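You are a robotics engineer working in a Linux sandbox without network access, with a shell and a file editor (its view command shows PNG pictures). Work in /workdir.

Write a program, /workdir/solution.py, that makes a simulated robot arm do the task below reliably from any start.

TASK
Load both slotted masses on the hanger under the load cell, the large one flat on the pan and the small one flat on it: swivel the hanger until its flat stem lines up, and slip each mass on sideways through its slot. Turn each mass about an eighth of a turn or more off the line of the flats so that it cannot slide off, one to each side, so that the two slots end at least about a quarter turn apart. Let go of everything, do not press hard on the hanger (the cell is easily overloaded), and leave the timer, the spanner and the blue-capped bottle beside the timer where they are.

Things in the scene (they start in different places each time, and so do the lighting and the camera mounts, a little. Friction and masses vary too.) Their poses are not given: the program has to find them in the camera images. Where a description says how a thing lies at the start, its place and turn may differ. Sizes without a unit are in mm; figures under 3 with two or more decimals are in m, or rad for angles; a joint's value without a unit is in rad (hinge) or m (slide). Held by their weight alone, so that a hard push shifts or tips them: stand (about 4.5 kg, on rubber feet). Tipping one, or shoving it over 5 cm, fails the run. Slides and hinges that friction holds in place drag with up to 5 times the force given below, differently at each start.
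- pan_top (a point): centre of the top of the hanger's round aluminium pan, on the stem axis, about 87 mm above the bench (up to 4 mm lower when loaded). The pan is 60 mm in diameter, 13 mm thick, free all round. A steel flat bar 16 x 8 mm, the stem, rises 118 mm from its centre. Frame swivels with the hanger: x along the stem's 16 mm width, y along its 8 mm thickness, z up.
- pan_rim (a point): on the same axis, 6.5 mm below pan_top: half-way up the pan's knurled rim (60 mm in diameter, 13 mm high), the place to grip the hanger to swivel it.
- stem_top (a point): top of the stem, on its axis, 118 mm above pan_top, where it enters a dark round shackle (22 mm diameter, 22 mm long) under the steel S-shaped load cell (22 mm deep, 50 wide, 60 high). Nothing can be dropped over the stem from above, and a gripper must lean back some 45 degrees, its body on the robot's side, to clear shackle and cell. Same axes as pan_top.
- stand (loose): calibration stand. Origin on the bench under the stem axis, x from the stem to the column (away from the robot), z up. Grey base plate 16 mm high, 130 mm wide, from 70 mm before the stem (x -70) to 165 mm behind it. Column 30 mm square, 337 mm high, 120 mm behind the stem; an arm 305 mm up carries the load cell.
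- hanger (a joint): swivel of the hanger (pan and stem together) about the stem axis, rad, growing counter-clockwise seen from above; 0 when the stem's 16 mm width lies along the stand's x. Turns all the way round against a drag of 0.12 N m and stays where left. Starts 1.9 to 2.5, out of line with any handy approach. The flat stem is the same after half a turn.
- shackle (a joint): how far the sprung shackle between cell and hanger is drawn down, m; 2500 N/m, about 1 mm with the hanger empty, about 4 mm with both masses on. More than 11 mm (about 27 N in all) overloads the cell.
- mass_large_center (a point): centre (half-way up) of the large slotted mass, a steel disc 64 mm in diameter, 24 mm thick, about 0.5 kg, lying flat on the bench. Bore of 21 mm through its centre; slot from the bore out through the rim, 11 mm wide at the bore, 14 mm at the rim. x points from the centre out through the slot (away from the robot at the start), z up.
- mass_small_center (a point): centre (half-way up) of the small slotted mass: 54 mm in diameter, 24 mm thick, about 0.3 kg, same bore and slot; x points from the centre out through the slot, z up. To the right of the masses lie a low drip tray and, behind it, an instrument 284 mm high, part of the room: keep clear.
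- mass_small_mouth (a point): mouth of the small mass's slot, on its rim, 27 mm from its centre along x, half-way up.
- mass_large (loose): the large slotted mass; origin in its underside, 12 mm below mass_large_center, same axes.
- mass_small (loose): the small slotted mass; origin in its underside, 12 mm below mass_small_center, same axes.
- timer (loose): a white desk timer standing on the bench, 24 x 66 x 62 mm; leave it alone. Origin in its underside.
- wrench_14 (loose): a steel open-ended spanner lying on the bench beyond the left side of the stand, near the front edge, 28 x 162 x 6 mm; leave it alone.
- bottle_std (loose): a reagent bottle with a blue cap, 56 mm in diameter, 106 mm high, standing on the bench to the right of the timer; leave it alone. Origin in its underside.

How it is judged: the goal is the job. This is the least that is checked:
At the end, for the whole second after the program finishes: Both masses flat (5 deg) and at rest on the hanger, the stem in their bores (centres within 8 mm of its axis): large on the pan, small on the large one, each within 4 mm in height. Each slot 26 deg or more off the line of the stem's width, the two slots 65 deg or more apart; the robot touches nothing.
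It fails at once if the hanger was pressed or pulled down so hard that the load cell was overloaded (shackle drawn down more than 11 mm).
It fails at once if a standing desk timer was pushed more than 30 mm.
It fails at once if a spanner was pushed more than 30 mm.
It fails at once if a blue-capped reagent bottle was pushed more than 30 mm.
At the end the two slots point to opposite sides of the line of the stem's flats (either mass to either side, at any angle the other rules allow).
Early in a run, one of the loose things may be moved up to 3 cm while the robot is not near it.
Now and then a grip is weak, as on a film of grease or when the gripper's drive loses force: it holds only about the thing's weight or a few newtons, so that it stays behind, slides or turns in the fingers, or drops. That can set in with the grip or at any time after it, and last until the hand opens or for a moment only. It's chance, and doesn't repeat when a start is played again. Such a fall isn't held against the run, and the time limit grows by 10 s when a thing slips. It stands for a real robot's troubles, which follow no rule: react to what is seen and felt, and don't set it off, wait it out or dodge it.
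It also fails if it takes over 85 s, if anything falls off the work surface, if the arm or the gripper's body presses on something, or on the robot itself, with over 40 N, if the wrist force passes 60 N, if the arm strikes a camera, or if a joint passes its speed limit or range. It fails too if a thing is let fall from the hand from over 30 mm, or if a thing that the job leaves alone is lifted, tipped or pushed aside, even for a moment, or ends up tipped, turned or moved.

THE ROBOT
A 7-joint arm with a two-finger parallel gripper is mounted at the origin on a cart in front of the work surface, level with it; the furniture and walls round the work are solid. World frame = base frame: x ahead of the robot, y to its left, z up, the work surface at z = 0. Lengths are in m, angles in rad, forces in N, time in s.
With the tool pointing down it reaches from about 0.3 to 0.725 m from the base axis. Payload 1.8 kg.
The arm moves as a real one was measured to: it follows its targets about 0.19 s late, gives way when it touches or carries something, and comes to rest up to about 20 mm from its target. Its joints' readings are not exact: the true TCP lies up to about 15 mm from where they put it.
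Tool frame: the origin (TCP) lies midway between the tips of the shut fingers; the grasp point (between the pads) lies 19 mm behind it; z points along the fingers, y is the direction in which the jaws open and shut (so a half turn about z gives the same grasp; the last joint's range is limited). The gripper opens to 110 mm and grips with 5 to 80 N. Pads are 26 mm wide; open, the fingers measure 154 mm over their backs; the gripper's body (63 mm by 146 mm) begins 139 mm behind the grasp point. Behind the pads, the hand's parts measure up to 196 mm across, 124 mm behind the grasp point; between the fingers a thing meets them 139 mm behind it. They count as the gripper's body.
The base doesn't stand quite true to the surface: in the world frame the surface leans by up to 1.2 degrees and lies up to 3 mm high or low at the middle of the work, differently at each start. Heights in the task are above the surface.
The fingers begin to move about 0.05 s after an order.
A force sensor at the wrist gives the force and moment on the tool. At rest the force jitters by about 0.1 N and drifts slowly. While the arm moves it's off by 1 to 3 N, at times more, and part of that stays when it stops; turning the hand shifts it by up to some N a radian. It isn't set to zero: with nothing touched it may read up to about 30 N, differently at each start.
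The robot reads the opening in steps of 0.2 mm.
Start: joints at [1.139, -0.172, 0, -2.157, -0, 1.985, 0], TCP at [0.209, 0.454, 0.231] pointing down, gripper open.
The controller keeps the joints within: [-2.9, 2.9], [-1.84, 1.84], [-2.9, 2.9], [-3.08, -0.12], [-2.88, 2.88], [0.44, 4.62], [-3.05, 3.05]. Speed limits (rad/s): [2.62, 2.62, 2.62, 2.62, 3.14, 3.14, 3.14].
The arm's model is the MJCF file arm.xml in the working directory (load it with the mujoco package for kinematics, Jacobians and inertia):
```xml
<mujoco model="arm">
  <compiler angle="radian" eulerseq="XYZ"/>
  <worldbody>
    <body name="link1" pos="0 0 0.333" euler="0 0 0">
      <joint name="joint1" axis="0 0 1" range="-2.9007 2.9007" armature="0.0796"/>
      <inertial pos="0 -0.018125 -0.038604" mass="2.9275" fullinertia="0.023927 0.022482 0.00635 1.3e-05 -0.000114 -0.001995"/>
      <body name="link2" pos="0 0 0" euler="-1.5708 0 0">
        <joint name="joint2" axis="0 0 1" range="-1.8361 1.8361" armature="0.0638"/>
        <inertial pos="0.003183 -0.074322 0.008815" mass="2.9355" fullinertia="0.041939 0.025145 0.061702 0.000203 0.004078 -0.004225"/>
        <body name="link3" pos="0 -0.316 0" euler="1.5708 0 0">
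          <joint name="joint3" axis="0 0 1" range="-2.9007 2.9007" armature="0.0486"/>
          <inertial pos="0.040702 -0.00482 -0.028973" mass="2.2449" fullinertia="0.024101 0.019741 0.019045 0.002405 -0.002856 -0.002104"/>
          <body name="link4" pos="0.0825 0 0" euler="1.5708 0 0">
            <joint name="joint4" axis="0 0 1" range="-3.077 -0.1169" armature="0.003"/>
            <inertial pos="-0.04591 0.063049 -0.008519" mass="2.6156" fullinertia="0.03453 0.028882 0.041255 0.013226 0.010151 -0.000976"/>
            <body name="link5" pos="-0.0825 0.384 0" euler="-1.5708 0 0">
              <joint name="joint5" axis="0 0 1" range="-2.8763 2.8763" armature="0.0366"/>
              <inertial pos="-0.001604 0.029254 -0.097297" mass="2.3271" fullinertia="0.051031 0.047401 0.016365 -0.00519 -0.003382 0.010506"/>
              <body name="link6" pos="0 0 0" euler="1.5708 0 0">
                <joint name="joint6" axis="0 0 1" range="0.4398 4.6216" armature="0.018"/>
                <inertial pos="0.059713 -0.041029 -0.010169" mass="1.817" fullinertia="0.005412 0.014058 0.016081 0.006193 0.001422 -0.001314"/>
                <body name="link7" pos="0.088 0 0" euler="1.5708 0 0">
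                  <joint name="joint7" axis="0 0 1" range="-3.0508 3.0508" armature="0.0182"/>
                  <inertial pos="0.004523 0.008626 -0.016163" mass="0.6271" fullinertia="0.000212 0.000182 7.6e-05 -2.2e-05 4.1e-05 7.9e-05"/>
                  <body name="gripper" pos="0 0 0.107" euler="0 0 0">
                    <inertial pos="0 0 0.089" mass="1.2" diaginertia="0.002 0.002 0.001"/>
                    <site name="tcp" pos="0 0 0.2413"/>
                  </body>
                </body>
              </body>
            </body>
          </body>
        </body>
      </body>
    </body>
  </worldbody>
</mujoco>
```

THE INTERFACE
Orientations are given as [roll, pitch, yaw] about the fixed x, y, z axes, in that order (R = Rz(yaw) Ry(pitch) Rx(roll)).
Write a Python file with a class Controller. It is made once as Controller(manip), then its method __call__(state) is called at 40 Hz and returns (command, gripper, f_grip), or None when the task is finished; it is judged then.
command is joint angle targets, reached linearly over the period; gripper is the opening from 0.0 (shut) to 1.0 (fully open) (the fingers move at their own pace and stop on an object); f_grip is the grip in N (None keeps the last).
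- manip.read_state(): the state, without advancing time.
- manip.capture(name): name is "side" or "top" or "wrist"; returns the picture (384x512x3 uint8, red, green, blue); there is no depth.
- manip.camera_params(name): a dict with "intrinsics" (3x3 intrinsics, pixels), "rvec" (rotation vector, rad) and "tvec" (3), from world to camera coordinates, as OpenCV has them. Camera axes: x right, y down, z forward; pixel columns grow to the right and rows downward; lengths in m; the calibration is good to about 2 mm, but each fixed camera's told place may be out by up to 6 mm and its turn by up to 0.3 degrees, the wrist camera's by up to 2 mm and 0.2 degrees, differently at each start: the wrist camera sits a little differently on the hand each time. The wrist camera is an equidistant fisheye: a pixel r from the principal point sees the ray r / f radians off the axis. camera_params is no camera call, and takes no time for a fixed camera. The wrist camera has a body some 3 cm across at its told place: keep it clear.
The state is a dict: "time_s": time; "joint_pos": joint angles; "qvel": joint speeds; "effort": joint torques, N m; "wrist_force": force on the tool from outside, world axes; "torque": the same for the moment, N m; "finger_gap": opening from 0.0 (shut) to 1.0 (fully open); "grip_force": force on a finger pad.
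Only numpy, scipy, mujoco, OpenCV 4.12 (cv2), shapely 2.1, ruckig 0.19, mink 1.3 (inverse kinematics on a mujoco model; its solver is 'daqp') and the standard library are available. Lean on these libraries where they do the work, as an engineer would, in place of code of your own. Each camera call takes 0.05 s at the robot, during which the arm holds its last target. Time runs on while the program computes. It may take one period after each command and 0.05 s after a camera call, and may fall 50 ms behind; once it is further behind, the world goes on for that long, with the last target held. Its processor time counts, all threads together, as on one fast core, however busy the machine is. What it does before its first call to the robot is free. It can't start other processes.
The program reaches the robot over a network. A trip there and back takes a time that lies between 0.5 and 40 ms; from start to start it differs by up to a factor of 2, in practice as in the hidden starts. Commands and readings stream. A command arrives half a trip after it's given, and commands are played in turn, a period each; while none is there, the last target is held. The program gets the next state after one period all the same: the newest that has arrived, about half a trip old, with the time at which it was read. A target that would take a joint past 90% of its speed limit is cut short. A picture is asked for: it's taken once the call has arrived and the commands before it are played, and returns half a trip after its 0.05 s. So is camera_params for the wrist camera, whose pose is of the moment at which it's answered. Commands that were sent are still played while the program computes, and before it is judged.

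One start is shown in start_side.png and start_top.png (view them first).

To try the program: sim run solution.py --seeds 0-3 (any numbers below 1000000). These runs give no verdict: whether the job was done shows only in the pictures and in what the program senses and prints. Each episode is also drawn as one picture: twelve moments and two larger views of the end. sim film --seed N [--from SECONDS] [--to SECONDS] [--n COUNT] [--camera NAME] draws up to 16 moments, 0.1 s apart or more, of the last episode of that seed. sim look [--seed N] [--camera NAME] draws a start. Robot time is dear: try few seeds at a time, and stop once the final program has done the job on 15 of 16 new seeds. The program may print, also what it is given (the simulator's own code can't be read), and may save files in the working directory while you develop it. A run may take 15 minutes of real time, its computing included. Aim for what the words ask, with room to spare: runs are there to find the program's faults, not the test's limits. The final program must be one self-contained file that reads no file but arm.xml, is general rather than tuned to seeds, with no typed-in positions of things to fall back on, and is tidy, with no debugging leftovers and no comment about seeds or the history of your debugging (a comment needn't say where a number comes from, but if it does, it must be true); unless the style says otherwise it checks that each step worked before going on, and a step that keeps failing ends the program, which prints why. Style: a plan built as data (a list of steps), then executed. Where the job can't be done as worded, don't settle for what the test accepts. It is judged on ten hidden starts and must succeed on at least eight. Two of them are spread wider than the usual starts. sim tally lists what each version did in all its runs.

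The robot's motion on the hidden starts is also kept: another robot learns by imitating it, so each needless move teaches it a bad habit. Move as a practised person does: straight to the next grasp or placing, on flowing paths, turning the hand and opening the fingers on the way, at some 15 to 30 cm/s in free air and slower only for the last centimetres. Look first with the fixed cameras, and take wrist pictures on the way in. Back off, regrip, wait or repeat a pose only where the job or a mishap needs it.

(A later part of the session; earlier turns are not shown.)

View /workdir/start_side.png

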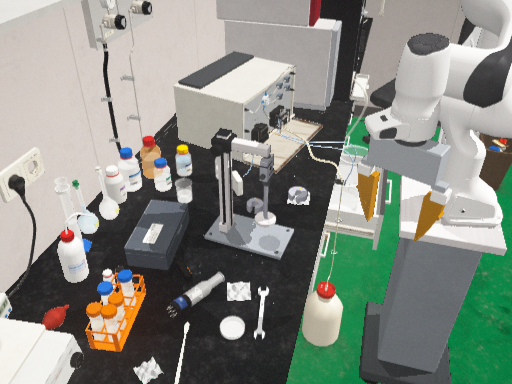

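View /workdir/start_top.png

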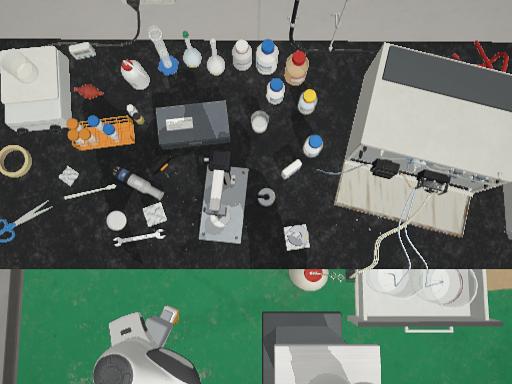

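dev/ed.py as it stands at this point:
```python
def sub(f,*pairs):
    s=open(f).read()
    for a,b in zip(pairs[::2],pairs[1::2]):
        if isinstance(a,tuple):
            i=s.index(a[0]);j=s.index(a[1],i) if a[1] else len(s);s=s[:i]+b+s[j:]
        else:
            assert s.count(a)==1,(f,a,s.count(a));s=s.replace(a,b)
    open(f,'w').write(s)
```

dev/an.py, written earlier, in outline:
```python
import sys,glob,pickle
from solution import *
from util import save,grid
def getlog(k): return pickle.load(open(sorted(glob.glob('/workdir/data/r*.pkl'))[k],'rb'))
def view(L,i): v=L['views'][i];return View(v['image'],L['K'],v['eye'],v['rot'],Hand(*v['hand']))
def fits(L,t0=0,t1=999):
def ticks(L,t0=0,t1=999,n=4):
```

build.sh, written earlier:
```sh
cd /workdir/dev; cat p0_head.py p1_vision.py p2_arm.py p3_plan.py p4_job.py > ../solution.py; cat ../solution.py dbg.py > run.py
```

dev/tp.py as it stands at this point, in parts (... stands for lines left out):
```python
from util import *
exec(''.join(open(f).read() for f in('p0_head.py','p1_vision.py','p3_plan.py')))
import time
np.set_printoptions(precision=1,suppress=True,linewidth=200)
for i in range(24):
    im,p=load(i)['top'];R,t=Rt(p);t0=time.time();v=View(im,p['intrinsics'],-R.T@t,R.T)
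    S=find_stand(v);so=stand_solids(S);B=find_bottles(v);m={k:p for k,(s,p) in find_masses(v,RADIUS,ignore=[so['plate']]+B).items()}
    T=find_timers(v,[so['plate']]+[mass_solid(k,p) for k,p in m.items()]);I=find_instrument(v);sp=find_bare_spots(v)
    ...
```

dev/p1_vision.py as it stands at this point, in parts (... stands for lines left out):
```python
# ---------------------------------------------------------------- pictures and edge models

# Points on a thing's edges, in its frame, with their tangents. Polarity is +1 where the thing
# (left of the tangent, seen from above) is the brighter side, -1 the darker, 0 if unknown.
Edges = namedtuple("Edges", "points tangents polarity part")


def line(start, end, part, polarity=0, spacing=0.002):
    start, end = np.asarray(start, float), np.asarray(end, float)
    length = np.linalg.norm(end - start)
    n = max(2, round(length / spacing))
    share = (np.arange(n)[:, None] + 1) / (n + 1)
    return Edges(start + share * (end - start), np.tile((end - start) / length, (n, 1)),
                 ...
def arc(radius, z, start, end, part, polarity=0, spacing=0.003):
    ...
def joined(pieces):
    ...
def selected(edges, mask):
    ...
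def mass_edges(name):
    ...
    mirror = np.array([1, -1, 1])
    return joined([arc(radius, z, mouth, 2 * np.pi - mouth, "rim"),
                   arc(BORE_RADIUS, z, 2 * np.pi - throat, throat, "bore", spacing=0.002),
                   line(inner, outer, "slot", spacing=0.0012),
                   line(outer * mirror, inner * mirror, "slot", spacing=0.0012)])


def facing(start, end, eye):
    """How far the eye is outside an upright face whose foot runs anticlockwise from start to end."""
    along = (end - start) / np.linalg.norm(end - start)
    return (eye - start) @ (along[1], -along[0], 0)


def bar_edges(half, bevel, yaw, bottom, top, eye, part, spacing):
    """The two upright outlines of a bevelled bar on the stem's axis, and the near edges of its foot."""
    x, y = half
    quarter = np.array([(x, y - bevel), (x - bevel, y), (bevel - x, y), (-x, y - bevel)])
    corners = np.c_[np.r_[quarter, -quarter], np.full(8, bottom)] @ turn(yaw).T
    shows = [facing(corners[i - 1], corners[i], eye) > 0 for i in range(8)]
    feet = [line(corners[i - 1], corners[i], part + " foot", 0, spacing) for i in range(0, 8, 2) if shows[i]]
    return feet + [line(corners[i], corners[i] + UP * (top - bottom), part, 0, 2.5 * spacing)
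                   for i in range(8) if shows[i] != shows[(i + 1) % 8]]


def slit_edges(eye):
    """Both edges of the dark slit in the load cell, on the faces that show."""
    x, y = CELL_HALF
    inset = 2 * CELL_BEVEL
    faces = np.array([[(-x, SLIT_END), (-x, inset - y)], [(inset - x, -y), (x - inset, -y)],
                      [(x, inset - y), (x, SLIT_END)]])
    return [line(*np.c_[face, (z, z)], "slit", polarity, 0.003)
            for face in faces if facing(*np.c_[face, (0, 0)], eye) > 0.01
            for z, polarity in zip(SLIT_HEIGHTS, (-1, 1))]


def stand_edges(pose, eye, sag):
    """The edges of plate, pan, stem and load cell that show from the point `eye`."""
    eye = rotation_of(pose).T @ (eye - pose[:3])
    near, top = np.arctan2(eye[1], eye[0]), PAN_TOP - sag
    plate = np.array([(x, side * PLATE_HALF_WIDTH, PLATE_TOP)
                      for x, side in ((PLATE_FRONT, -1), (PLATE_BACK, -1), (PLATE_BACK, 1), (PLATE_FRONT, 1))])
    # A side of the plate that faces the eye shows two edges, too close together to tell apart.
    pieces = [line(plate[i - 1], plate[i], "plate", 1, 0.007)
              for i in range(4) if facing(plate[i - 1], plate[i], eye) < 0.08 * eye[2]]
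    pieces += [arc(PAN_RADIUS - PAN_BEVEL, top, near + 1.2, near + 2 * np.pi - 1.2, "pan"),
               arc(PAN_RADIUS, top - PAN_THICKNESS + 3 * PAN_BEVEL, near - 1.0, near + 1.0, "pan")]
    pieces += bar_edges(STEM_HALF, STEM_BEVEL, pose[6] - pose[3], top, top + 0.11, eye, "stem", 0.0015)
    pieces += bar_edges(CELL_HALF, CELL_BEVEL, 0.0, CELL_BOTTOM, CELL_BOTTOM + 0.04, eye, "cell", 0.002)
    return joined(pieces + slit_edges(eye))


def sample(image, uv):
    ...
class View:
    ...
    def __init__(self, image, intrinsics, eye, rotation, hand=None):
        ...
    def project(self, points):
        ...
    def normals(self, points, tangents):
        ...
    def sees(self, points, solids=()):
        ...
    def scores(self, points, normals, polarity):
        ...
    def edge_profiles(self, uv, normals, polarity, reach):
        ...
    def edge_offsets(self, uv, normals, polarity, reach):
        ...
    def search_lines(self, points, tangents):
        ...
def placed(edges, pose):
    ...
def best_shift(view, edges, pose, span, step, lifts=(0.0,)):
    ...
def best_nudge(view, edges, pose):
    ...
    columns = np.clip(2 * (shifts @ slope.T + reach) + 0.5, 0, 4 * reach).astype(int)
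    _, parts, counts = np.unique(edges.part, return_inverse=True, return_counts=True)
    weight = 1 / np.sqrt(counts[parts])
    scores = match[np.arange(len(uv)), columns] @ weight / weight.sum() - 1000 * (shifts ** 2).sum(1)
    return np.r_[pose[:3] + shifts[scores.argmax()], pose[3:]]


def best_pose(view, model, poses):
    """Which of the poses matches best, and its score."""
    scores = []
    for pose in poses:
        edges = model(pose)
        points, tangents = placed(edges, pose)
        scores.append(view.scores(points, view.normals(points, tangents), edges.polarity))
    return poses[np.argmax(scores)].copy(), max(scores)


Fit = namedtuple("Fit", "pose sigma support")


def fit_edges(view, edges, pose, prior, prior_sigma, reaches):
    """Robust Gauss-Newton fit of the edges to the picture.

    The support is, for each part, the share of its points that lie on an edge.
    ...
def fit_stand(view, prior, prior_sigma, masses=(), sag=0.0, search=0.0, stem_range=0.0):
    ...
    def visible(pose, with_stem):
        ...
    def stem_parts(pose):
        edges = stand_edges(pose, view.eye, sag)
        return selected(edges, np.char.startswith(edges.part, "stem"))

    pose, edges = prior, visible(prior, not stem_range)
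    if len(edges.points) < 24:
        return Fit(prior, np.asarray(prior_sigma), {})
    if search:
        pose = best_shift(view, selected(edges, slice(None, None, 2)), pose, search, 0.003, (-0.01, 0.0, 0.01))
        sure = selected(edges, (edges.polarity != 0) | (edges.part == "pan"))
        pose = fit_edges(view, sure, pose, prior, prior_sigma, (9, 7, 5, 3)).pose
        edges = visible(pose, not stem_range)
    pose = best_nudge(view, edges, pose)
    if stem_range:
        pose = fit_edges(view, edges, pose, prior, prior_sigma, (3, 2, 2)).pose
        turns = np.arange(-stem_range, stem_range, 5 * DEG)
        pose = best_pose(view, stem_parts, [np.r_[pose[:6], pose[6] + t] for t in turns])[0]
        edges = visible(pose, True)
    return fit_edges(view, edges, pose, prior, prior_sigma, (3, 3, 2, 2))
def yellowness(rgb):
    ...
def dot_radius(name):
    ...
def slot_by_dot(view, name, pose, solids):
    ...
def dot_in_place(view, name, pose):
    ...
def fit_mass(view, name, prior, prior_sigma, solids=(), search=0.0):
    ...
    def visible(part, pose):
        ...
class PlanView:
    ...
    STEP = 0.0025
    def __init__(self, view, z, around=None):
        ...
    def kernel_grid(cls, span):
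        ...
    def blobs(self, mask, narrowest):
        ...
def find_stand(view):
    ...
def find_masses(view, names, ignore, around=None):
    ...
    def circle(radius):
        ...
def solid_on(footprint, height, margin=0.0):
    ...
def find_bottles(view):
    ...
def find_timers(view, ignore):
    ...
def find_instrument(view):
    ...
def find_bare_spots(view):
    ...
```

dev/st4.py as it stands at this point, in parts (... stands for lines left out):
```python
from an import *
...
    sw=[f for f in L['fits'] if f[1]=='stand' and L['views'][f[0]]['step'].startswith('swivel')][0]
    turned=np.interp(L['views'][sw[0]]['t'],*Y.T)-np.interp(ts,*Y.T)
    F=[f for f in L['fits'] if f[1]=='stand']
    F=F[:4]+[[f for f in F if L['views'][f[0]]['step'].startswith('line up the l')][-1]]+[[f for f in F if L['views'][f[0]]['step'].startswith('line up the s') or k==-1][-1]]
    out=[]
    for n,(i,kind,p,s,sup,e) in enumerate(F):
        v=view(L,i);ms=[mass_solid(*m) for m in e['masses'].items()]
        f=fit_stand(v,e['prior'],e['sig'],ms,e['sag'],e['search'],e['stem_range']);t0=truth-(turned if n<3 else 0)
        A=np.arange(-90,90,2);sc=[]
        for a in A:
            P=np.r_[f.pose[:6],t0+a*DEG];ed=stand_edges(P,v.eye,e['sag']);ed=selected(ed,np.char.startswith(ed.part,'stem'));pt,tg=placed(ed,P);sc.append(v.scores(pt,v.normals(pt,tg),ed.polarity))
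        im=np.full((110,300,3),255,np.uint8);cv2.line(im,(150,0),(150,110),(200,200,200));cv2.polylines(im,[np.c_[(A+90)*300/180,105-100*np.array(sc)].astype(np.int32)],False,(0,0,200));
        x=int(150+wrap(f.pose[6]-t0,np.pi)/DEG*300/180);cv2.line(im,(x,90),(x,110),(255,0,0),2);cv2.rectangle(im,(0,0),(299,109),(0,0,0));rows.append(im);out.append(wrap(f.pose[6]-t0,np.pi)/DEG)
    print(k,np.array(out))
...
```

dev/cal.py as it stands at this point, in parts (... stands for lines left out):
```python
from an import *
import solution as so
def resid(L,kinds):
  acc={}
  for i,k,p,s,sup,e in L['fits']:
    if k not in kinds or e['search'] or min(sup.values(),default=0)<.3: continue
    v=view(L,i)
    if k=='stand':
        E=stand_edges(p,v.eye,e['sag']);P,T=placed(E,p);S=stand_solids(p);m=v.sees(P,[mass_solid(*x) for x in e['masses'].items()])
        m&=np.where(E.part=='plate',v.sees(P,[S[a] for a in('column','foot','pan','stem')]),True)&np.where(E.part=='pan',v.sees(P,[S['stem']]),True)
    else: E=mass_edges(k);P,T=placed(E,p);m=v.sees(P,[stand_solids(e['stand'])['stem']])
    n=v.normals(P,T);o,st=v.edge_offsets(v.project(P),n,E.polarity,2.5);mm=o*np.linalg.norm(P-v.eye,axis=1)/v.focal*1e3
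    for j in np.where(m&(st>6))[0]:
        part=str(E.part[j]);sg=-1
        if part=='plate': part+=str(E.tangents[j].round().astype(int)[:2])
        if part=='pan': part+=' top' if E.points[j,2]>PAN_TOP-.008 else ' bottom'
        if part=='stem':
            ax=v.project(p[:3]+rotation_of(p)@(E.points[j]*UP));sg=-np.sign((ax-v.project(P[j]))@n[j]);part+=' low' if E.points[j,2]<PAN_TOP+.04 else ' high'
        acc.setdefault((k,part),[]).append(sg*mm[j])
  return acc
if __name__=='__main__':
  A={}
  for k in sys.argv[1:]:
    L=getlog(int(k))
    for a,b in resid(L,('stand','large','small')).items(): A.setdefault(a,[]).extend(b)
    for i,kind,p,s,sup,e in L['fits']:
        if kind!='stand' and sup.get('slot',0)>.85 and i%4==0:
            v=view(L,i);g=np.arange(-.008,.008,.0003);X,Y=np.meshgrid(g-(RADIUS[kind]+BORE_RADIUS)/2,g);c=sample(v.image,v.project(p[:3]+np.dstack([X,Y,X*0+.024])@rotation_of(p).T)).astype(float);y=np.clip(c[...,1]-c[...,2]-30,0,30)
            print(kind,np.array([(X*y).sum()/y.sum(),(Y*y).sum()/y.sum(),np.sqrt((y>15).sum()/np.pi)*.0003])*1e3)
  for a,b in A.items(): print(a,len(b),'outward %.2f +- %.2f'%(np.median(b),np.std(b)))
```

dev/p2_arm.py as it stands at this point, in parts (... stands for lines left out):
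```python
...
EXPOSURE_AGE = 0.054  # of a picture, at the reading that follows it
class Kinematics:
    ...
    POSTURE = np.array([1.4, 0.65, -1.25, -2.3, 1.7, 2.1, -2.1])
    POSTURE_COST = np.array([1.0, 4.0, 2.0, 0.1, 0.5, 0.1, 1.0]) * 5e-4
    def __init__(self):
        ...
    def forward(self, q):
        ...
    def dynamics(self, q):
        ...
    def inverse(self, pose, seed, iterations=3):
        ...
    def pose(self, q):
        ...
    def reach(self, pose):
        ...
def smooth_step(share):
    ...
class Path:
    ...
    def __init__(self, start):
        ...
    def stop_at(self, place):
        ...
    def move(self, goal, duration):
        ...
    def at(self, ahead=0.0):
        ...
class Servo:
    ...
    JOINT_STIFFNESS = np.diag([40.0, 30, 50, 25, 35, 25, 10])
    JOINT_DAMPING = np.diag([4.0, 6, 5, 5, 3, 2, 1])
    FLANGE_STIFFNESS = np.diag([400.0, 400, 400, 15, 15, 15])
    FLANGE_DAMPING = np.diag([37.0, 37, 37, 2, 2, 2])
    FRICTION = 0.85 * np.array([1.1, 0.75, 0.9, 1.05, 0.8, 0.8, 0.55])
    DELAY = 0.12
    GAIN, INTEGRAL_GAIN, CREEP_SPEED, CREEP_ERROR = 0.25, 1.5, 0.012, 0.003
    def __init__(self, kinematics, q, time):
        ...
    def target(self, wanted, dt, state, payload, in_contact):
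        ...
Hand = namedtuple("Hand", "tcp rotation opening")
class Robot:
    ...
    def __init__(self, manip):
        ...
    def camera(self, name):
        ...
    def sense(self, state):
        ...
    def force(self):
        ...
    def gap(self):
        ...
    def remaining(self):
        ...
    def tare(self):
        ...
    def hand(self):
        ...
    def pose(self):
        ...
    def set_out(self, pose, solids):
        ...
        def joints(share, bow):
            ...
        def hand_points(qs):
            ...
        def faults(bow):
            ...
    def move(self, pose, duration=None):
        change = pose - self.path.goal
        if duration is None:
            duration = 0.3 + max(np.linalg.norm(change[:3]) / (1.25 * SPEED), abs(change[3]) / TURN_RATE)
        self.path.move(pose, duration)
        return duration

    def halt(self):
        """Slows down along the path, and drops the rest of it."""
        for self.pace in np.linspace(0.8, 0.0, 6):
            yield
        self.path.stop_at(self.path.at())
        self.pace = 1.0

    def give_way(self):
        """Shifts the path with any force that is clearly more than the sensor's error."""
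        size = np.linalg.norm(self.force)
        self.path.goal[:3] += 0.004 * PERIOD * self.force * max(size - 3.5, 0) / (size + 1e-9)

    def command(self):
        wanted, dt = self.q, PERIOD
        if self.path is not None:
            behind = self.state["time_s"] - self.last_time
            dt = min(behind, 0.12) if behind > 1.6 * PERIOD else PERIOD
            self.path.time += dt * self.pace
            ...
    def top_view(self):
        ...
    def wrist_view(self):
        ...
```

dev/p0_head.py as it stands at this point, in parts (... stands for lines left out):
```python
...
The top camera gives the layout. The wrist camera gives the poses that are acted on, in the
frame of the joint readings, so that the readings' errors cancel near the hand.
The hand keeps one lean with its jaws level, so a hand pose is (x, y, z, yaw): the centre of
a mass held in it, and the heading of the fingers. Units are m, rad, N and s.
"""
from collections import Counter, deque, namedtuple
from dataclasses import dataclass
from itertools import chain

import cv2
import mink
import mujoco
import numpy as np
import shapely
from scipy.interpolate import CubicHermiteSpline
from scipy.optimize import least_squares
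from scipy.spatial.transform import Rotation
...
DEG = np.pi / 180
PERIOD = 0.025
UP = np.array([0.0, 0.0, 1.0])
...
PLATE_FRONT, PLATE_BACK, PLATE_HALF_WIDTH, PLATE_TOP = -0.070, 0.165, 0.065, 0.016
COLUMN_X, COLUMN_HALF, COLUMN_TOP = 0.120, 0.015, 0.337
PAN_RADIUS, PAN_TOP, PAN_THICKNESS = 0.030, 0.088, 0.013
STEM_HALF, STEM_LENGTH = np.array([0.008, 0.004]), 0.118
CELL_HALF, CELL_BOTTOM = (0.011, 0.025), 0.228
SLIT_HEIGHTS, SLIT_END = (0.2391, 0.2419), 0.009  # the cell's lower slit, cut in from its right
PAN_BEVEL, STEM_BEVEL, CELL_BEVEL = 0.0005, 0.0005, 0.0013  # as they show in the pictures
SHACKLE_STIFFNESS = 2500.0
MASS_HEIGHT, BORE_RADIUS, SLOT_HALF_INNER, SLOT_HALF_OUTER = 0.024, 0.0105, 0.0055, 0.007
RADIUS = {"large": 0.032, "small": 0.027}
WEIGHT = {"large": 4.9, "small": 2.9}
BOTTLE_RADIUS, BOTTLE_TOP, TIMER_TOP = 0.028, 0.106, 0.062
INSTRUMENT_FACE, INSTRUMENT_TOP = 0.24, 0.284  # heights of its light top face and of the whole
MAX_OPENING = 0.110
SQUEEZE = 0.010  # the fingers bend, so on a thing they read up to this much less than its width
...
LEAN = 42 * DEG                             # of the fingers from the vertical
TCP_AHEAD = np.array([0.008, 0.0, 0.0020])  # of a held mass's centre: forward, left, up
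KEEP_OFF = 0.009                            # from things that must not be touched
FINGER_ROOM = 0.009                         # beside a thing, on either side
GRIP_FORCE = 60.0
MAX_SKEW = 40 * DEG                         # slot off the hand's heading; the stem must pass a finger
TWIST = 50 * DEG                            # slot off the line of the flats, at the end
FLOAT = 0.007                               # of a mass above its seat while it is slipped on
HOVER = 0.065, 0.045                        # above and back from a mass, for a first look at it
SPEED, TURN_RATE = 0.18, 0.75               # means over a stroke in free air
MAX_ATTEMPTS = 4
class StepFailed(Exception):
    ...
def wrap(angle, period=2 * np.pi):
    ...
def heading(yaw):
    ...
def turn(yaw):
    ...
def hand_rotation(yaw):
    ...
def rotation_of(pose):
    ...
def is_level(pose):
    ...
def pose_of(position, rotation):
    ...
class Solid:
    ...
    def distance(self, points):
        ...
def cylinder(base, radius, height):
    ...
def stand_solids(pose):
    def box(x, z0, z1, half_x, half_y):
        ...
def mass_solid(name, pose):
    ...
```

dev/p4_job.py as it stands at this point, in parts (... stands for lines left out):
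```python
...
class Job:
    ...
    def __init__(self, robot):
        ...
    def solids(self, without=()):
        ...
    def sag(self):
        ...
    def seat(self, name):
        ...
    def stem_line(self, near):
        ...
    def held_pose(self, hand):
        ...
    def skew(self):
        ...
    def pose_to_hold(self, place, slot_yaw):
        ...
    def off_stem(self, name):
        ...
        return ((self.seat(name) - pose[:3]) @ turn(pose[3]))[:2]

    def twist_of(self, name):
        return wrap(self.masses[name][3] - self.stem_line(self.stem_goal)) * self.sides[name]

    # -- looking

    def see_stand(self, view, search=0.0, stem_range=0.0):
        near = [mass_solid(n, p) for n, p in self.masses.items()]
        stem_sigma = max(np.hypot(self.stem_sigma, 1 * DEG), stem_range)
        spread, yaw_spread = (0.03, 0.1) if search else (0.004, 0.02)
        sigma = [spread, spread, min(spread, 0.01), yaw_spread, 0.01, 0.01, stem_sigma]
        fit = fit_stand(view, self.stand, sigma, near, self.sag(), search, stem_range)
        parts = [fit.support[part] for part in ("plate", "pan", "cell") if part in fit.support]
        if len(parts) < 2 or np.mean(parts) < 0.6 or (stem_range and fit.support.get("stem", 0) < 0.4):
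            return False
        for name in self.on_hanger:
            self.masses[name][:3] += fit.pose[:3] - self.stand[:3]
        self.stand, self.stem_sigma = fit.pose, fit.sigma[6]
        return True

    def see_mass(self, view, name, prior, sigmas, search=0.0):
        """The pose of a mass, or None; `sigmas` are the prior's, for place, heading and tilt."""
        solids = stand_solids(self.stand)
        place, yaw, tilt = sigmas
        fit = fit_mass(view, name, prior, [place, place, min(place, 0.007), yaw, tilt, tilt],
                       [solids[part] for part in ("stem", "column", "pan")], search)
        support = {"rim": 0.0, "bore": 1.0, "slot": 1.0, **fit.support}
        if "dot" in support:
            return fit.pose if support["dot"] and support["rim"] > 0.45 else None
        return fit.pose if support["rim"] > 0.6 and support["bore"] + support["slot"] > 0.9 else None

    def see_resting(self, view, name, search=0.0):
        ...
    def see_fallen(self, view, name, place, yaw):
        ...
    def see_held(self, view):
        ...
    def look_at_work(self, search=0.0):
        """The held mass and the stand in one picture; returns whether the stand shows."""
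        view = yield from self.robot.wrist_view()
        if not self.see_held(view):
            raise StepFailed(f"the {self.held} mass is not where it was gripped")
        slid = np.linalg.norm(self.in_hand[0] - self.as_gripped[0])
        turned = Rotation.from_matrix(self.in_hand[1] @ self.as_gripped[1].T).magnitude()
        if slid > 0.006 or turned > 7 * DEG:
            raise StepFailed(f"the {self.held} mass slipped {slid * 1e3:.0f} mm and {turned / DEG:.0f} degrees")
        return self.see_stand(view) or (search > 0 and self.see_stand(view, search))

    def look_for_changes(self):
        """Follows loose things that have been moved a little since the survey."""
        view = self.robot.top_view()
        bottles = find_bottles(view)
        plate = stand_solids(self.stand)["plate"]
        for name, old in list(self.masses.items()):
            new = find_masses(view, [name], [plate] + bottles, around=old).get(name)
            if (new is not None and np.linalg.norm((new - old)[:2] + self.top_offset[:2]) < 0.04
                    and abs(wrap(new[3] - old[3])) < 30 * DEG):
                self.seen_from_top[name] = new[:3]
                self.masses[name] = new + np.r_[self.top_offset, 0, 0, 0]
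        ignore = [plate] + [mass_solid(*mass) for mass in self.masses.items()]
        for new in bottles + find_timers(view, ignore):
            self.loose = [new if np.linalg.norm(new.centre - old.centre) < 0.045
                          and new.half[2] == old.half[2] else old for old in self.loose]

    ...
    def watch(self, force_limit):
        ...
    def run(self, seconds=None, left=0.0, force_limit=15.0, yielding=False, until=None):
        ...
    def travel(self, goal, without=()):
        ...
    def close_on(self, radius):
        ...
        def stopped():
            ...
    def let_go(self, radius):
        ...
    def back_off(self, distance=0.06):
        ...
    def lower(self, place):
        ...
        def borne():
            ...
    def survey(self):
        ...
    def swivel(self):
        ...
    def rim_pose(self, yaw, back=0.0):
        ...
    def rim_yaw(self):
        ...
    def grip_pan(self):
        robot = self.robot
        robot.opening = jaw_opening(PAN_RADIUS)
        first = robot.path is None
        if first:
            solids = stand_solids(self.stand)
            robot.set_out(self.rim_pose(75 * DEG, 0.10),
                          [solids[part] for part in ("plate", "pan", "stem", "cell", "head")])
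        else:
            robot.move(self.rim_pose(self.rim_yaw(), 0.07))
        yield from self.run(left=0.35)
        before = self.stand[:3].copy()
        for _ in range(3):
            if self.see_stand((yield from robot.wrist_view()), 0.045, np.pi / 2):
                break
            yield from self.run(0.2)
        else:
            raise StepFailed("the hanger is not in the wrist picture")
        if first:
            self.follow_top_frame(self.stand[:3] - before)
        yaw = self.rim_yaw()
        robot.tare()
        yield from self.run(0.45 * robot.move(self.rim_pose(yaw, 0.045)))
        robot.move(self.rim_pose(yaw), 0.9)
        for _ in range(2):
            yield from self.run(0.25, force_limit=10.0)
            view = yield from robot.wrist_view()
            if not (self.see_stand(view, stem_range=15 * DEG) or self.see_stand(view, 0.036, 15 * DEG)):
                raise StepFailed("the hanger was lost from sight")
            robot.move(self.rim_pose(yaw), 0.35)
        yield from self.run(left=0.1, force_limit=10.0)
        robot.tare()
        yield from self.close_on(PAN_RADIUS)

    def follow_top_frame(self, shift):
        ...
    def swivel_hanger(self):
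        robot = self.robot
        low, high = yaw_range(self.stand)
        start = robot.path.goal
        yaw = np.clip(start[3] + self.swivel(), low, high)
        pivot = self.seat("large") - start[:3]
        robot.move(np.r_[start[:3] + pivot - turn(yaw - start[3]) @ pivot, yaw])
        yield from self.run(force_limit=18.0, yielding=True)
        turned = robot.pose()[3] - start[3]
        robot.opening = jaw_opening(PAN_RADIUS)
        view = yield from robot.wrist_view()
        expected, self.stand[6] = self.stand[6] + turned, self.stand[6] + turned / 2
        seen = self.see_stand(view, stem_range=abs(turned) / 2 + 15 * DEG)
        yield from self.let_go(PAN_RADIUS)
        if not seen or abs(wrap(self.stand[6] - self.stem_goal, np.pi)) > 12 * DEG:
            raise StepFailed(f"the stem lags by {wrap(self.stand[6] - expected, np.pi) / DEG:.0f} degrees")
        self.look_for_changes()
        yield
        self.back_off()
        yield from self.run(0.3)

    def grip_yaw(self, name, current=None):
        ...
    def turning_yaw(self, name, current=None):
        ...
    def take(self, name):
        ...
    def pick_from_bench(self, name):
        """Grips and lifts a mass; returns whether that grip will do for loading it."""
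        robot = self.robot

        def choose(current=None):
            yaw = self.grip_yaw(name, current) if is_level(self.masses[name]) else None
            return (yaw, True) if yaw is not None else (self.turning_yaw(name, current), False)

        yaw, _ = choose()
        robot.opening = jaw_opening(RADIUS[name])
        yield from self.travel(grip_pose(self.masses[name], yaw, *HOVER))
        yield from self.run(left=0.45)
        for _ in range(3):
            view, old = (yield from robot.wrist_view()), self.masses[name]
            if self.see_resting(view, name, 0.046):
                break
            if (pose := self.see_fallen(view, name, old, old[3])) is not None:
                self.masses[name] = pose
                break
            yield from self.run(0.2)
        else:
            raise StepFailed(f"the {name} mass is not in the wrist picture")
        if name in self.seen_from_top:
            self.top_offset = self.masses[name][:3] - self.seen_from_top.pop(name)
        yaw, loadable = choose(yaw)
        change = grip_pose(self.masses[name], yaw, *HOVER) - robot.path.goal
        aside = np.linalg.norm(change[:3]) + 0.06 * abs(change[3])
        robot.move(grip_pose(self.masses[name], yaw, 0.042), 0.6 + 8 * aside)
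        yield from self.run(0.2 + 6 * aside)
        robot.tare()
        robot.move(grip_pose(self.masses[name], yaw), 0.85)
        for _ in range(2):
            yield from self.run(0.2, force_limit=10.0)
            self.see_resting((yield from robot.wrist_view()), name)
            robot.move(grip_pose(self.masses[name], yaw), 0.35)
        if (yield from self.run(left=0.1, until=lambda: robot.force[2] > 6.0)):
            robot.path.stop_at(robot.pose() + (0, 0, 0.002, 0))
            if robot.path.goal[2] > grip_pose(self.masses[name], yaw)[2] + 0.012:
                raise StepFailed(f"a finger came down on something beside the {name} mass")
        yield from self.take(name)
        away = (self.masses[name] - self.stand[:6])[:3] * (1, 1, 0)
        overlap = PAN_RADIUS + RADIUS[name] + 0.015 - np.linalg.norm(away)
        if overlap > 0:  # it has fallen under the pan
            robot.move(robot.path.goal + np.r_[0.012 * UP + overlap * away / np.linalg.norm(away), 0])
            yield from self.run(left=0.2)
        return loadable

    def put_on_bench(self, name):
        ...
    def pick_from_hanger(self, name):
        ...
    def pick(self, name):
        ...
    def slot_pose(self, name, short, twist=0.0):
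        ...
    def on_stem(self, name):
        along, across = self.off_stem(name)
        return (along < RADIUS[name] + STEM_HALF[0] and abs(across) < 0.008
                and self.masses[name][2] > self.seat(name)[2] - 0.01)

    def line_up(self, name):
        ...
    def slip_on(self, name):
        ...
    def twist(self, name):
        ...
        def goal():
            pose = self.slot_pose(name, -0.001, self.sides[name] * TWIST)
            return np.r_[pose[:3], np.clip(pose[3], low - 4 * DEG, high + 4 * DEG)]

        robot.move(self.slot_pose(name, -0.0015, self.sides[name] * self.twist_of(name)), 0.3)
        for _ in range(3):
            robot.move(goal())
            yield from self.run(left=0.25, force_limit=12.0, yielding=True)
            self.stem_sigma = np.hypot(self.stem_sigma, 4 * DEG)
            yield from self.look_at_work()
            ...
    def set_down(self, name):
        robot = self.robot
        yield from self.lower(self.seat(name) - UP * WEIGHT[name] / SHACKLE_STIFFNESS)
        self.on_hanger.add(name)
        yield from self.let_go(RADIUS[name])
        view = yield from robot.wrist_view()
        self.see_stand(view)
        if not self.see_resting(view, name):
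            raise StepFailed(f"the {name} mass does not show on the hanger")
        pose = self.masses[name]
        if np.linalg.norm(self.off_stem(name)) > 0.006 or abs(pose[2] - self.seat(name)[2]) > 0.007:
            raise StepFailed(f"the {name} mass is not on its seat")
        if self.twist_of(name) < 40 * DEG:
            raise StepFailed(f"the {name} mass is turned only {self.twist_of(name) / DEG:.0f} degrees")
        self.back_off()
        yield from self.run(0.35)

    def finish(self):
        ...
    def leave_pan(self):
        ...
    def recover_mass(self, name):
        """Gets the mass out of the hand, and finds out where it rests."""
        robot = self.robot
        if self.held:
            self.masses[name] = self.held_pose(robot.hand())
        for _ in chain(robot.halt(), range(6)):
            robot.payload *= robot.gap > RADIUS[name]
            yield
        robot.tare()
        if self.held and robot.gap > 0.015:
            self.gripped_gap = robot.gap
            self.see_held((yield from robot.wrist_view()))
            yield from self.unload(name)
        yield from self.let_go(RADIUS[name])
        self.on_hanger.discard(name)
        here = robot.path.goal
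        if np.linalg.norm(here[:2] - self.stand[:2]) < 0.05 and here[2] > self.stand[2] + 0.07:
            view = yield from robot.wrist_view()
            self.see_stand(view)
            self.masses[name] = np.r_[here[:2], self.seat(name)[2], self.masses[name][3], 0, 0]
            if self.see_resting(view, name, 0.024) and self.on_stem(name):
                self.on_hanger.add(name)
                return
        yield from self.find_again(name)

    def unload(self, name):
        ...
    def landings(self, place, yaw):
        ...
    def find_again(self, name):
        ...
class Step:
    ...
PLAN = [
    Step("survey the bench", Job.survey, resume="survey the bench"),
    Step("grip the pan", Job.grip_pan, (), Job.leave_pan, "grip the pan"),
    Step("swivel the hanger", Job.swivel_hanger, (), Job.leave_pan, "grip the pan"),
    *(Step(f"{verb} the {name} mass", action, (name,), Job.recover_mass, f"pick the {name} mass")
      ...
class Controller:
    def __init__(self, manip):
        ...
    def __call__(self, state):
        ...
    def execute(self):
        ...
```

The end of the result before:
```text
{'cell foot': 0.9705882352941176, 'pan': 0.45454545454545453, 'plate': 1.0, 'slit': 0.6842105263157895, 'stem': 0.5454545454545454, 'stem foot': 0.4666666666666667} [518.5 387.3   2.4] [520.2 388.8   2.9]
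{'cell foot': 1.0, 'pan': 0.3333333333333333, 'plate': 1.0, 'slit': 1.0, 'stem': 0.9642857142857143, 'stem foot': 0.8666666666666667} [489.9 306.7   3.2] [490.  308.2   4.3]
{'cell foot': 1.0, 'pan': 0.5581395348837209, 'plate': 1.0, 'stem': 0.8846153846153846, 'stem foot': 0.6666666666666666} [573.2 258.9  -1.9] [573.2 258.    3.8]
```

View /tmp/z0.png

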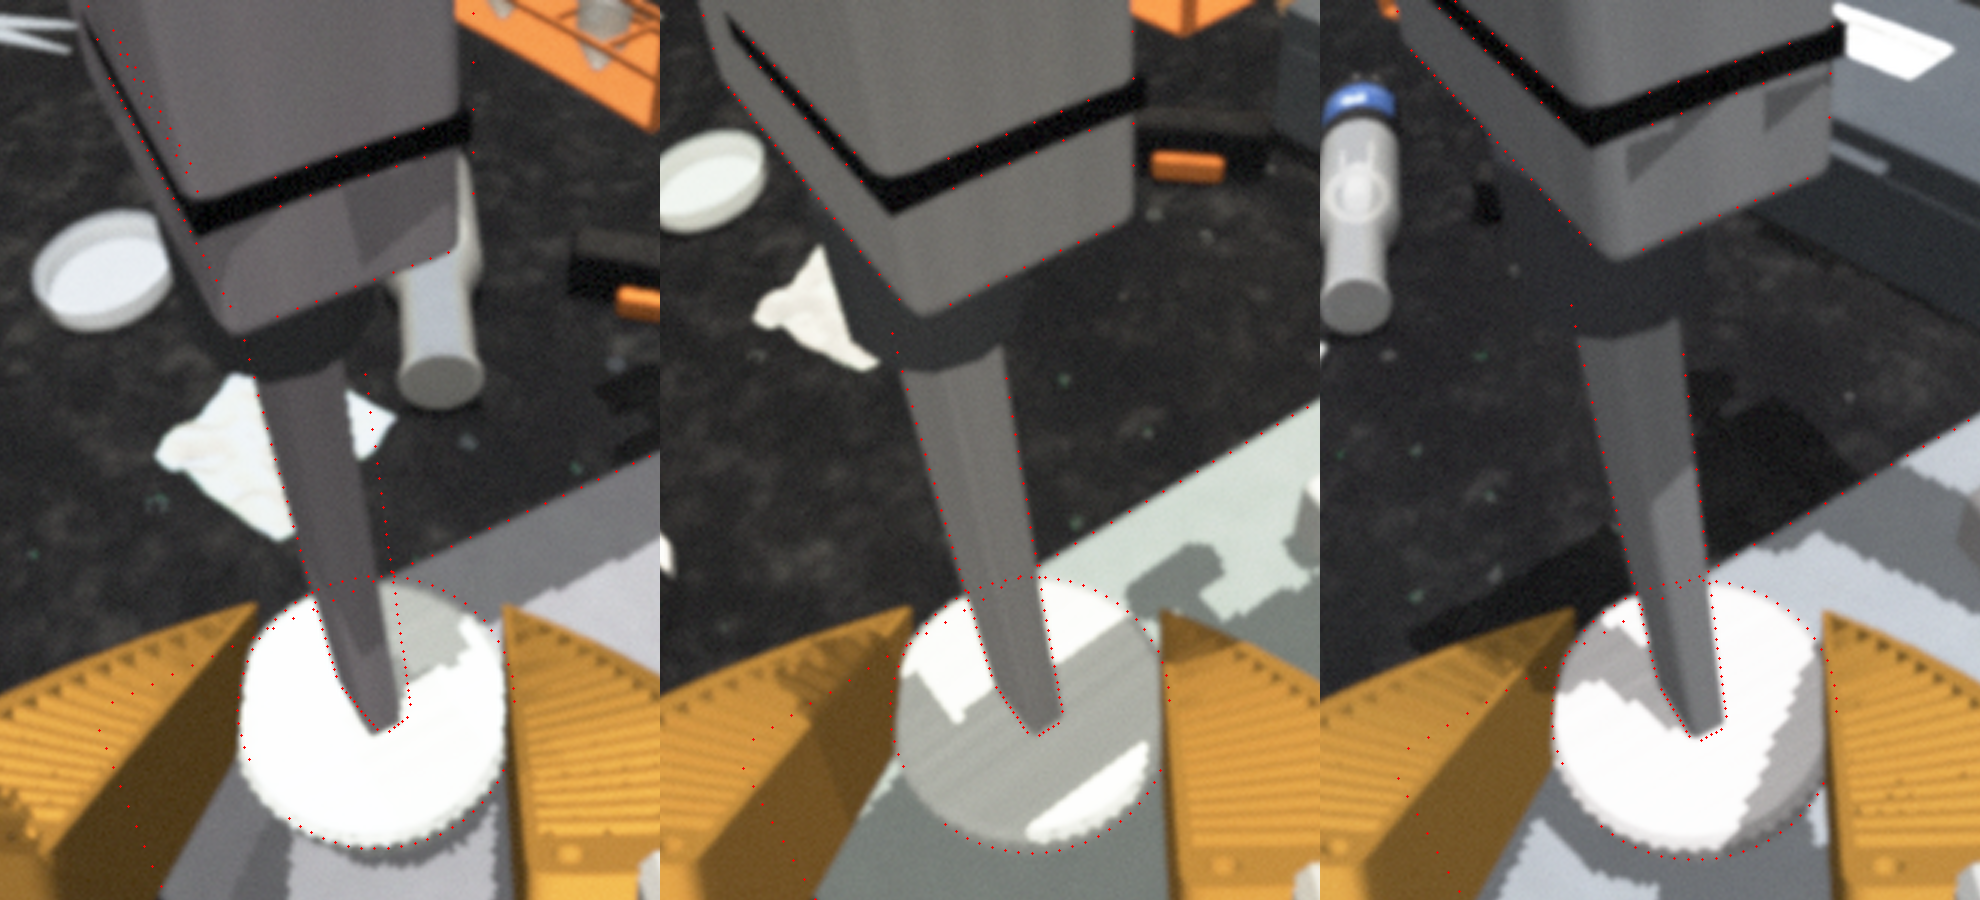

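```bash
cd /workdir/dev; python - <<'E'
from ed import sub
sub('p1_vision.py',
'''    shows = [facing(corners[i - 1], corners[i], eye) > 0 for i in range(8)]
    feet = [line(corners[i - 1], corners[i], part + " foot", 0, spacing) for i in range(0, 8, 2) if shows[i]]
''','''    squareness = [facing(corners[i - 1], corners[i], eye) for i in range(8)]
    shows = np.greater(squareness, 0)
    feet = [line(corners[i - 1], corners[i], part + " foot", 0, spacing)
            for i in range(0, 8, 2) if squareness[i] > grazing]
''',
'eye, part, spacing):','eye, part, spacing, grazing):',
'"stem", 0.0015)','"stem", 0.0015, 0.0)',
'"cell", 0.002)','"cell", 0.002, GRAZING)',
'eye) > 0.01\n','eye) > GRAZING\n',
('def facing(','def bar_edges'),'''def facing(start, end, eye):
    """How squarely the eye sees an upright face whose foot runs anticlockwise from start to end.

    This is the sine of the angle between line of sight and face; negative from behind.
    """
    along, sight = end - start, eye - (start + end) / 2
    return sight @ (along[1], -along[0], 0) / np.linalg.norm(along) / np.linalg.norm(sight)


''',
'facing(plate[i - 1], plate[i], eye) < 0.08 * eye[2]]','facing(plate[i - 1], plate[i], eye) < 0.07]',
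'facing(*np.c_[face, (0, 0)], eye)','facing(*np.c_[face, SLIT_HEIGHTS], eye)',
'Edges = namedtuple("Edges", "points tangents polarity part")\n','Edges = namedtuple("Edges", "points tangents polarity part")\nGRAZING = 0.25  # on a face of the cell seen less squarely, its foot cannot be told from its slit\n')
E
cd ..; sh dev/build.sh; cd dev; cat > st5.py <<'E'
from an import *
from collections import defaultdict
R=defaultdict(list)
for k in range(-11,0):
    L=getlog(k)
    for i,kind,p,s,sup,e in L['fits']:
        if kind!='stand' or L['views'][i]['step'][:4] not in('grip','swiv','line') or sup.get('plate',0)<.5: continue
        v=view(L,i);ms=[mass_solid(*m) for m in e['masses'].items()]
        f=fit_stand(v,e['prior'],e['sig'],ms,e['sag'],e['search'],e['stem_range']);p=f.pose
        ed=stand_edges(p,v.eye,e['sag']);ed=selected(ed,v.sees(placed(ed,p)[0],ms));pt,tg=placed(ed,p);uv,n,sl=v.search_lines(pt,tg);o,st=v.edge_offsets(uv,n,ed.polarity,3)
        for part in set(ed.part):
            m=(ed.part==part)&(st>5)
            if part=='pan': 
                for nm,mm in(('pan top',ed.points[:,2]>.083),('pan low',ed.points[:,2]<.083)):
                    if (m&mm).sum()>5: R[nm,L['views'][i]['step'][:4]].append(np.median((o/np.linalg.norm(sl,axis=1))[m&mm])*1e3)
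            elif part=='slit':
                for q in(-1,1):
                    mm=m&(ed.polarity==q)
                    if mm.sum()>3:R['slit%d'%q,L['views'][i]['step'][:4]].append(np.median((o/np.linalg.norm(sl,axis=1))[mm])*1e3)
            elif 'foot' in part and m.sum()>3: R[str(part),L['views'][i]['step'][:4]].append(np.median((o/np.linalg.norm(sl,axis=1))[m])*1e3)
for k in sorted(R): print(k,len(R[k]),'%.2f +- %.2f'%(np.median(R[k]),np.std(R[k])))
E
python st5.py; python st4.py;  OMP_NUM_THREADS=1 python st3.py 11
```

```text
('cell foot', 'grip') 36 -0.19 +- 0.09
('cell foot', 'line') 30 -0.20 +- 0.11
('cell foot', 'swiv') 12 -0.07 +- 0.11
('pan low', 'grip') 35 0.11 +- 0.61
('pan low', 'swiv') 11 0.58 +- 0.55
('pan top', 'grip') 36 -0.14 +- 0.15
('pan top', 'line') 16 -0.07 +- 0.09
('pan top', 'swiv') 12 0.23 +- 0.18
('slit-1', 'grip') 36 0.12 +- 0.10
('slit-1', 'line') 29 0.20 +- 0.08
('slit-1', 'swiv') 9 0.09 +- 0.12
('slit1', 'grip') 32 0.05 +- 0.11
('slit1', 'line') 29 0.03 +- 0.05
('slit1', 'swiv') 2 0.10 +- 0.01
('stem foot', 'grip') 36 0.62 +- 0.37
('stem foot', 'line') 16 0.38 +- 0.38
('stem foot', 'swiv') 12 0.13 +- 0.27
-11 [-3.7 -2.7 -1.5 -0.   0.   3.8]
-10 [-6.5 -0.1  1.8  0.   0.6  2.8]
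-9 [-1.6  0.2 -0.1  1.7 -0.   5.2]
-8 [-7.  -5.6 -3.4 -2.5 -1.2 -4.2]
-7 [-0.6 -1.3 -1.3 -1.2 -1.   0.1]
-6 [-0.8 -0.7 -1.1 -0.3 -0.6  5.3]
-5 [-0.5 -1.8 -1.9 -2.  -0.7 -1.4]
-4 [-3.5 -2.9 -3.1 -2.3 -0.8 -3.2]
-3 [-1.7 -3.  -4.6 -3.2 -1.2 -2.5]
-2 [-1.4 -2.  -1.6 -2.3  0.9  2.5]
-1 [-4.3 -1.6 -1.3 -1.   2.5  4.2]
-10 2 grip the pan [1.7 2.  2.4 0.7] [100.4  98.7 101.2 101.2  98.4] [140.  141.9 139.6 139.6 142.4] [0.7 0.9 0.7 0.7 0.9]
-9 24 twist the small mass [3.3 0.3 1.8 0.5] [106.1 106.1 106.  106.1 106.4] [82.1 82.4 81.9 82.2 84. ] [0.9 0.9 0.9 0.9 0.5]
-8 29 twist the small mass [1.4 0.6 7.  0.6] [101.7 101.6 102.7 102.5 102.1] [88.5 88.7 81.5 88.  88.5] [0.7 0.7 0.6 0.6 0.7]
-7 19 line up the small mass [4.9 6.7 1.7 0.5] [101.5 101.5 108.3 101.6 101.6] [81.2 81.3 82.9 81.2 81.2] [0.9 0.9 0.5 0.9 0.9]
-6 18 twist the large mass [1.2 1.8 7.8 0.9] [102.8 104.5 102.  102.7 102.4] [91.5 83.6 91.  91.6 91.3] [1.  1.  1.  1.  0.9]
-5 2 grip the pan [3.5 2.4 8.6 0.5] [102.  101.9 104.3 102.  102. ] [123.7 123.8 115.1 123.7 123.6] [0.9 0.9 0.5 0.9 0.9]
-5 3 swivel the hanger [ 1.2  0.3 10.7  0.7] [103.5 103.5 103.9 103.7 103.5] [79.6 79.4 90.3 79.5 79.6] [0.8 0.8 0.7 0.8 0.8]
-4 3 swivel the hanger [0.5 0.9 7.4 0.7] [95.4 95.6 95.4 95.5 94.5] [77.3 77.  84.6 77.2 77.6] [0.8 0.8 0.8 0.8 0.7]
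-4 8 line up the large mass [13.2  3.   1.5  0.3] [94.9 94.9 95.  95.1 98. ] [78.7 78.8 78.8 78.7 77.2] [1.  0.9 1.  1.  0.3]
-4 29 twist the small mass [1.3 0.6 6.8 0.8] [96.3 96.9 97.  96.2 97. ] [82.4 75.6 75.5 75.5 75.7] [0.8 0.9 0.9 0.8 0.8]
-3 32 set down the small mass [5.  7.2 2.  0.3] [100.1 100.3 107.2  99.9  99.8] [84.5 84.2 82.2 84.2 83.7] [1.  1.  0.3 1.  0.9]
-2 2 grip the pan [3.  3.3 1.4 0.7] [101.9 102.2 102.2 102.2  98.8] [119.1 118.9 118.6 118.7 120.3] [0.8 0.8 0.8 0.8 0.7]
-2 3 swivel the hanger [0.6 1.  5.7 0.7] [101.  100.7 101.9 101.2 100.7] [74.2 74.2 68.5 78.3 74.1] [0.8 0.8 0.7 0.8 0.8]
-2 4 grip the pan [5.5 5.1 5.4 0.4] [101.1 101.  101.1  96.  101.1] [83.1 83.  77.2 82.6 77.2] [0.7 0.7 0.9 0.4 0.9]
-2 7 swivel the hanger [ 1.2  0.5 10.9  0.8] [103.4 103.5 103.2 103.9 103.3] [78.2 78.4 78.1 78.4 89.3] [0.8 0.8 0.8 0.8 0.8]
-1 18 set down the large mass [2.7 8.4 0.8 0.3] [101.5 110.  110.1 110.1 101.8] [83.9 83.3 83.  83.2 84.1] [1.  0.9 0.5 0.3 1. ]
-1 35 twist the large mass [1.7 0.1 0.5 0.5] [101.9 102.2 102.1 102.  102.1] [86.5 86.  86.8 86.5 86.5] [1.  0.5 1.  1.  1. ]
-1 36 set down the large mass [4.7 6.7 2.3 0. ] [101.3 109.2 109.5 102.  108. ] [85.5 84.3 84.  81.8 81.7] [1.  0.8 0.8 0.5 0. ]
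-1 37 RECOVER set down the large mass [0.9 7.7 0.7 0.8] [109.3 101.1 109.5 108.8 101.1] [84.8 85.5 84.8 84.4 85.5] [0.8 1.  0.8 0.8 1. ]
new 169 bad [11  8  9] lowsup 10 ms [ 8.5 62.6]
```

```bash
cd /workdir/dev; python - <<'E'
from ed import sub
sub('p1_vision.py',
('def best_pose(','Fit = namedtuple'),'''def best_pose(view, model, poses, handicap=0.0):
    """Which of the poses matches best, and its score."""
    scores = []
    for pose in poses:
        edges = model(pose)
        points, tangents = placed(edges, pose)
        scores.append(view.scores(points, view.normals(points, tangents), edges.polarity))
    best = np.argmax(np.subtract(scores, handicap))
    return poses[best].copy(), scores[best]


''',
'''        turns = np.arange(-stem_range, stem_range, 5 * DEG)
        pose = best_pose(view, stem_parts, [np.r_[pose[:6], pose[6] + t] for t in turns])[0]
''','''        turns = np.arange(-stem_range, stem_range, 5 * DEG)
        surprise = 0.06 * np.minimum(1, (turns / (25 * DEG)) ** 2)
        pose = best_pose(view, stem_parts, [np.r_[pose[:6], pose[6] + t] for t in turns], surprise)[0]
''')
sub('p2_arm.py',('    def halt(self)','    def give_way'),'''    def halt(self):
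        """Slows down along the path and drops the rest of it; stops pushing if held back."""
        for self.pace in np.linspace(0.8, 0.0, 6):
            yield
        self.path.stop_at(self.path.at())
        self.pace = 1.0
        yield from repeat(None, 6)
        if np.linalg.norm((self.pose() - self.path.goal)[:3]) > 0.006:
            self.servo.bias[:] = 0.0
            self.move(self.pose(), 0.25)
            yield from repeat(None, 16)

''')
sub('p0_head.py','import chain','import repeat')
sub('p4_job.py','for _ in chain(robot.halt(), range(6)):','for _ in robot.halt():',
'''        stem_sigma = max(np.hypot(self.stem_sigma, 1 * DEG), stem_range)
''','''        stem_sigma = max(np.hypot(self.stem_sigma, 0.5 * DEG), stem_range)
''',
'for part in ("plate", "pan", "cell") if part','for part in ("plate", "pan", "cell", "slit") if part',
'self.masses[name][2] > self.seat(name)[2] - 0.01)','self.masses[name][2] > self.stand[2] + PAN_TOP - 0.03)',
'            self.stem_sigma = np.hypot(self.stem_sigma, 4 * DEG)\n','            self.stem_sigma = np.hypot(self.stem_sigma, 1 * DEG)\n',
'''        if np.linalg.norm(self.off_stem(name)) > 0.006 or abs(pose[2] - self.seat(name)[2]) > 0.007:
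''','''        off_seat = np.linalg.norm(self.off_stem(name)) > 0.006 or abs(pose[2] - self.seat(name)[2]) > 0.009
        if off_seat or not is_level(pose):
''',
'''        for _ in range(2):
            yield from self.run(0.25, force_limit=10.0)
            view = yield from robot.wrist_view()
            if not (self.see_stand(view, stem_range=15 * DEG) or self.see_stand(view, 0.036, 15 * DEG)):''',
'''        for doubt in (np.pi / 2, 15 * DEG):
            yield from self.run(0.25, force_limit=10.0)
            view = yield from robot.wrist_view()
            if not (self.see_stand(view, 0.0, doubt) or self.see_stand(view, 0.036, doubt)):''',
'''        expected, self.stand[6] = self.stand[6] + turned, self.stand[6] + turned / 2
        seen = self.see_stand(view, stem_range=abs(turned) / 2 + 15 * DEG)
        yield from self.let_go(PAN_RADIUS)
        if not seen or abs(wrap(self.stand[6] - self.stem_goal, np.pi)) > 12 * DEG:
            raise StepFailed(f"the stem lags by {wrap(self.stand[6] - expected, np.pi) / DEG:.0f} degrees")
''','''        self.stand[6] += turned
        seen = self.see_stand(view, stem_range=abs(turned) + 10 * DEG)
        yield from self.let_go(PAN_RADIUS)
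        if not seen:
            raise StepFailed("the hanger was lost from sight")
        if abs(off_line := wrap(self.stand[6] - self.stem_goal, np.pi)) > 12 * DEG:
            raise StepFailed(f"the stem is {abs(off_line) / DEG:.0f} degrees out of line")
''',
'''        return self.see_stand(view) or (search > 0 and self.see_stand(view, search))
''','''        doubt = 2 * self.stem_sigma if self.stem_sigma > 8 * DEG else 0.0
        return (self.see_stand(view, 0.0, doubt) or (search > 0 and self.see_stand(view, search, doubt))
                or self.see_stand(view))
''',
'''        robot.tare()
        if self.held and robot.gap > 0.015:''','''        if np.linalg.norm(robot.pose()[:2] - self.stand[:2]) < 0.05 and robot.strain > 8.0:
            self.stem_sigma = 15 * DEG  # the hanger may have been turned
        robot.tare()
        if self.held and robot.gap > 0.015:''')
E
grep -n "strain" p*.py
```

```text
p4_job.py:555:        if np.linalg.norm(robot.pose()[:2] - self.stand[:2]) < 0.05 and robot.strain > 8.0:
```

```bash
cd /workdir/dev; python - <<'E'
from ed import sub
sub('p4_job.py',
('        doubt = 2 * self.stem_sigma if','    def look_for_changes'),'''        return self.see_stand(view) or (search > 0 and self.see_stand(view, search))

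''',
' < 0.05 and robot.strain > 8.0:',' < 0.05:',
('    def see_stand(','    def see_mass('),'''    def see_stand(self, view, search=0.0, stem_range=0.0):
        """Measures the stand; returns whether it shows, and the stem too if a range is given for it."""
        near = [mass_solid(n, p) for n, p in self.masses.items()]
        doubt = stem_range or (2 * self.stem_sigma if self.stem_sigma > 8 * DEG else 0.0)
        stem_sigma = max(np.hypot(self.stem_sigma, 0.5 * DEG), doubt)
        spread, yaw_spread = (0.03, 0.1) if search else (0.004, 0.02)
        sigma = [spread, spread, min(spread, 0.01), yaw_spread, 0.01, 0.01, stem_sigma]
        fit = fit_stand(view, self.stand, sigma, near, self.sag(), search, doubt)
        parts = [fit.support[part] for part in ("plate", "pan", "cell", "slit") if part in fit.support]
        stem_shows = fit.support.get("stem", 0) > 0.4
        if len(parts) < 2 or np.mean(parts) < 0.6 or (stem_range and not stem_shows):
            return False
        for name in self.on_hanger:
            self.masses[name][:3] += fit.pose[:3] - self.stand[:3]
        self.stand[:6] = fit.pose[:6]
        if stem_shows:
            self.stand[6], self.stem_sigma = fit.pose[6], fit.sigma[6]
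        return True

''')
E
cd ..; sh dev/build.sh; for s in 23 21 11; do sim run dev/run.py --seeds $s; done
```

```text
seed 23: ran (30.36 s, 0.15 s of it while the program computed)
  peaks (forces smoothed over 0.04 s; joint_speed as a share of its limit): {'wrist_N': 8.54, 'joint_speed': 0.61}
  printed:
    Both masses are loaded; slots off the flats, in degrees: large +49, small -46.
    data/r1799217450.27.pkl 0.0 0.3 4.0 5.8 12.9 14.3 15.9 17.3 18.3 21.9 24.3 25.9 27.2 28.3
seed 23 drawn, picture: /workdir/pics/film_44_23.png
1 run
seed 21: ran (30.78 s, 0.48 s of it while the program computed)
  peaks (forces smoothed over 0.04 s; joint_speed as a share of its limit): {'wrist_N': 8.06, 'joint_speed': 0.61}
  printed:
    17.2 s, pick the small mass: the small mass is slipping from the fingers
    Both masses are loaded; slots off the flats, in degrees: large +48, small -50.
    data/r1799217509.48.pkl 0.0 0.3 4.0 6.0 9.1 10.9 12.4 13.8 14.8 17.2 20.9 23.7 24.8 26.3 27.7 28.8
seed 21 drawn, picture: /workdir/pics/film_45_21.png
1 run
seed 11: ran (25.82 s, 0.23 s of it while the program computed)
  peaks (forces smoothed over 0.04 s; joint_speed as a share of its limit): {'wrist_N': 6.63, 'joint_speed': 0.75}
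  printed:
    Both masses are loaded; slots off the flats, in degrees: large -49, small +49.
    data/r1799217571.90.pkl 0.0 0.2 4.5 5.9 9.1 11.2 12.8 14.1 15.2 18.4 20.2 21.4 22.8 23.8
seed 11 drawn, picture: /workdir/pics/film_46_11.png
1 run
```

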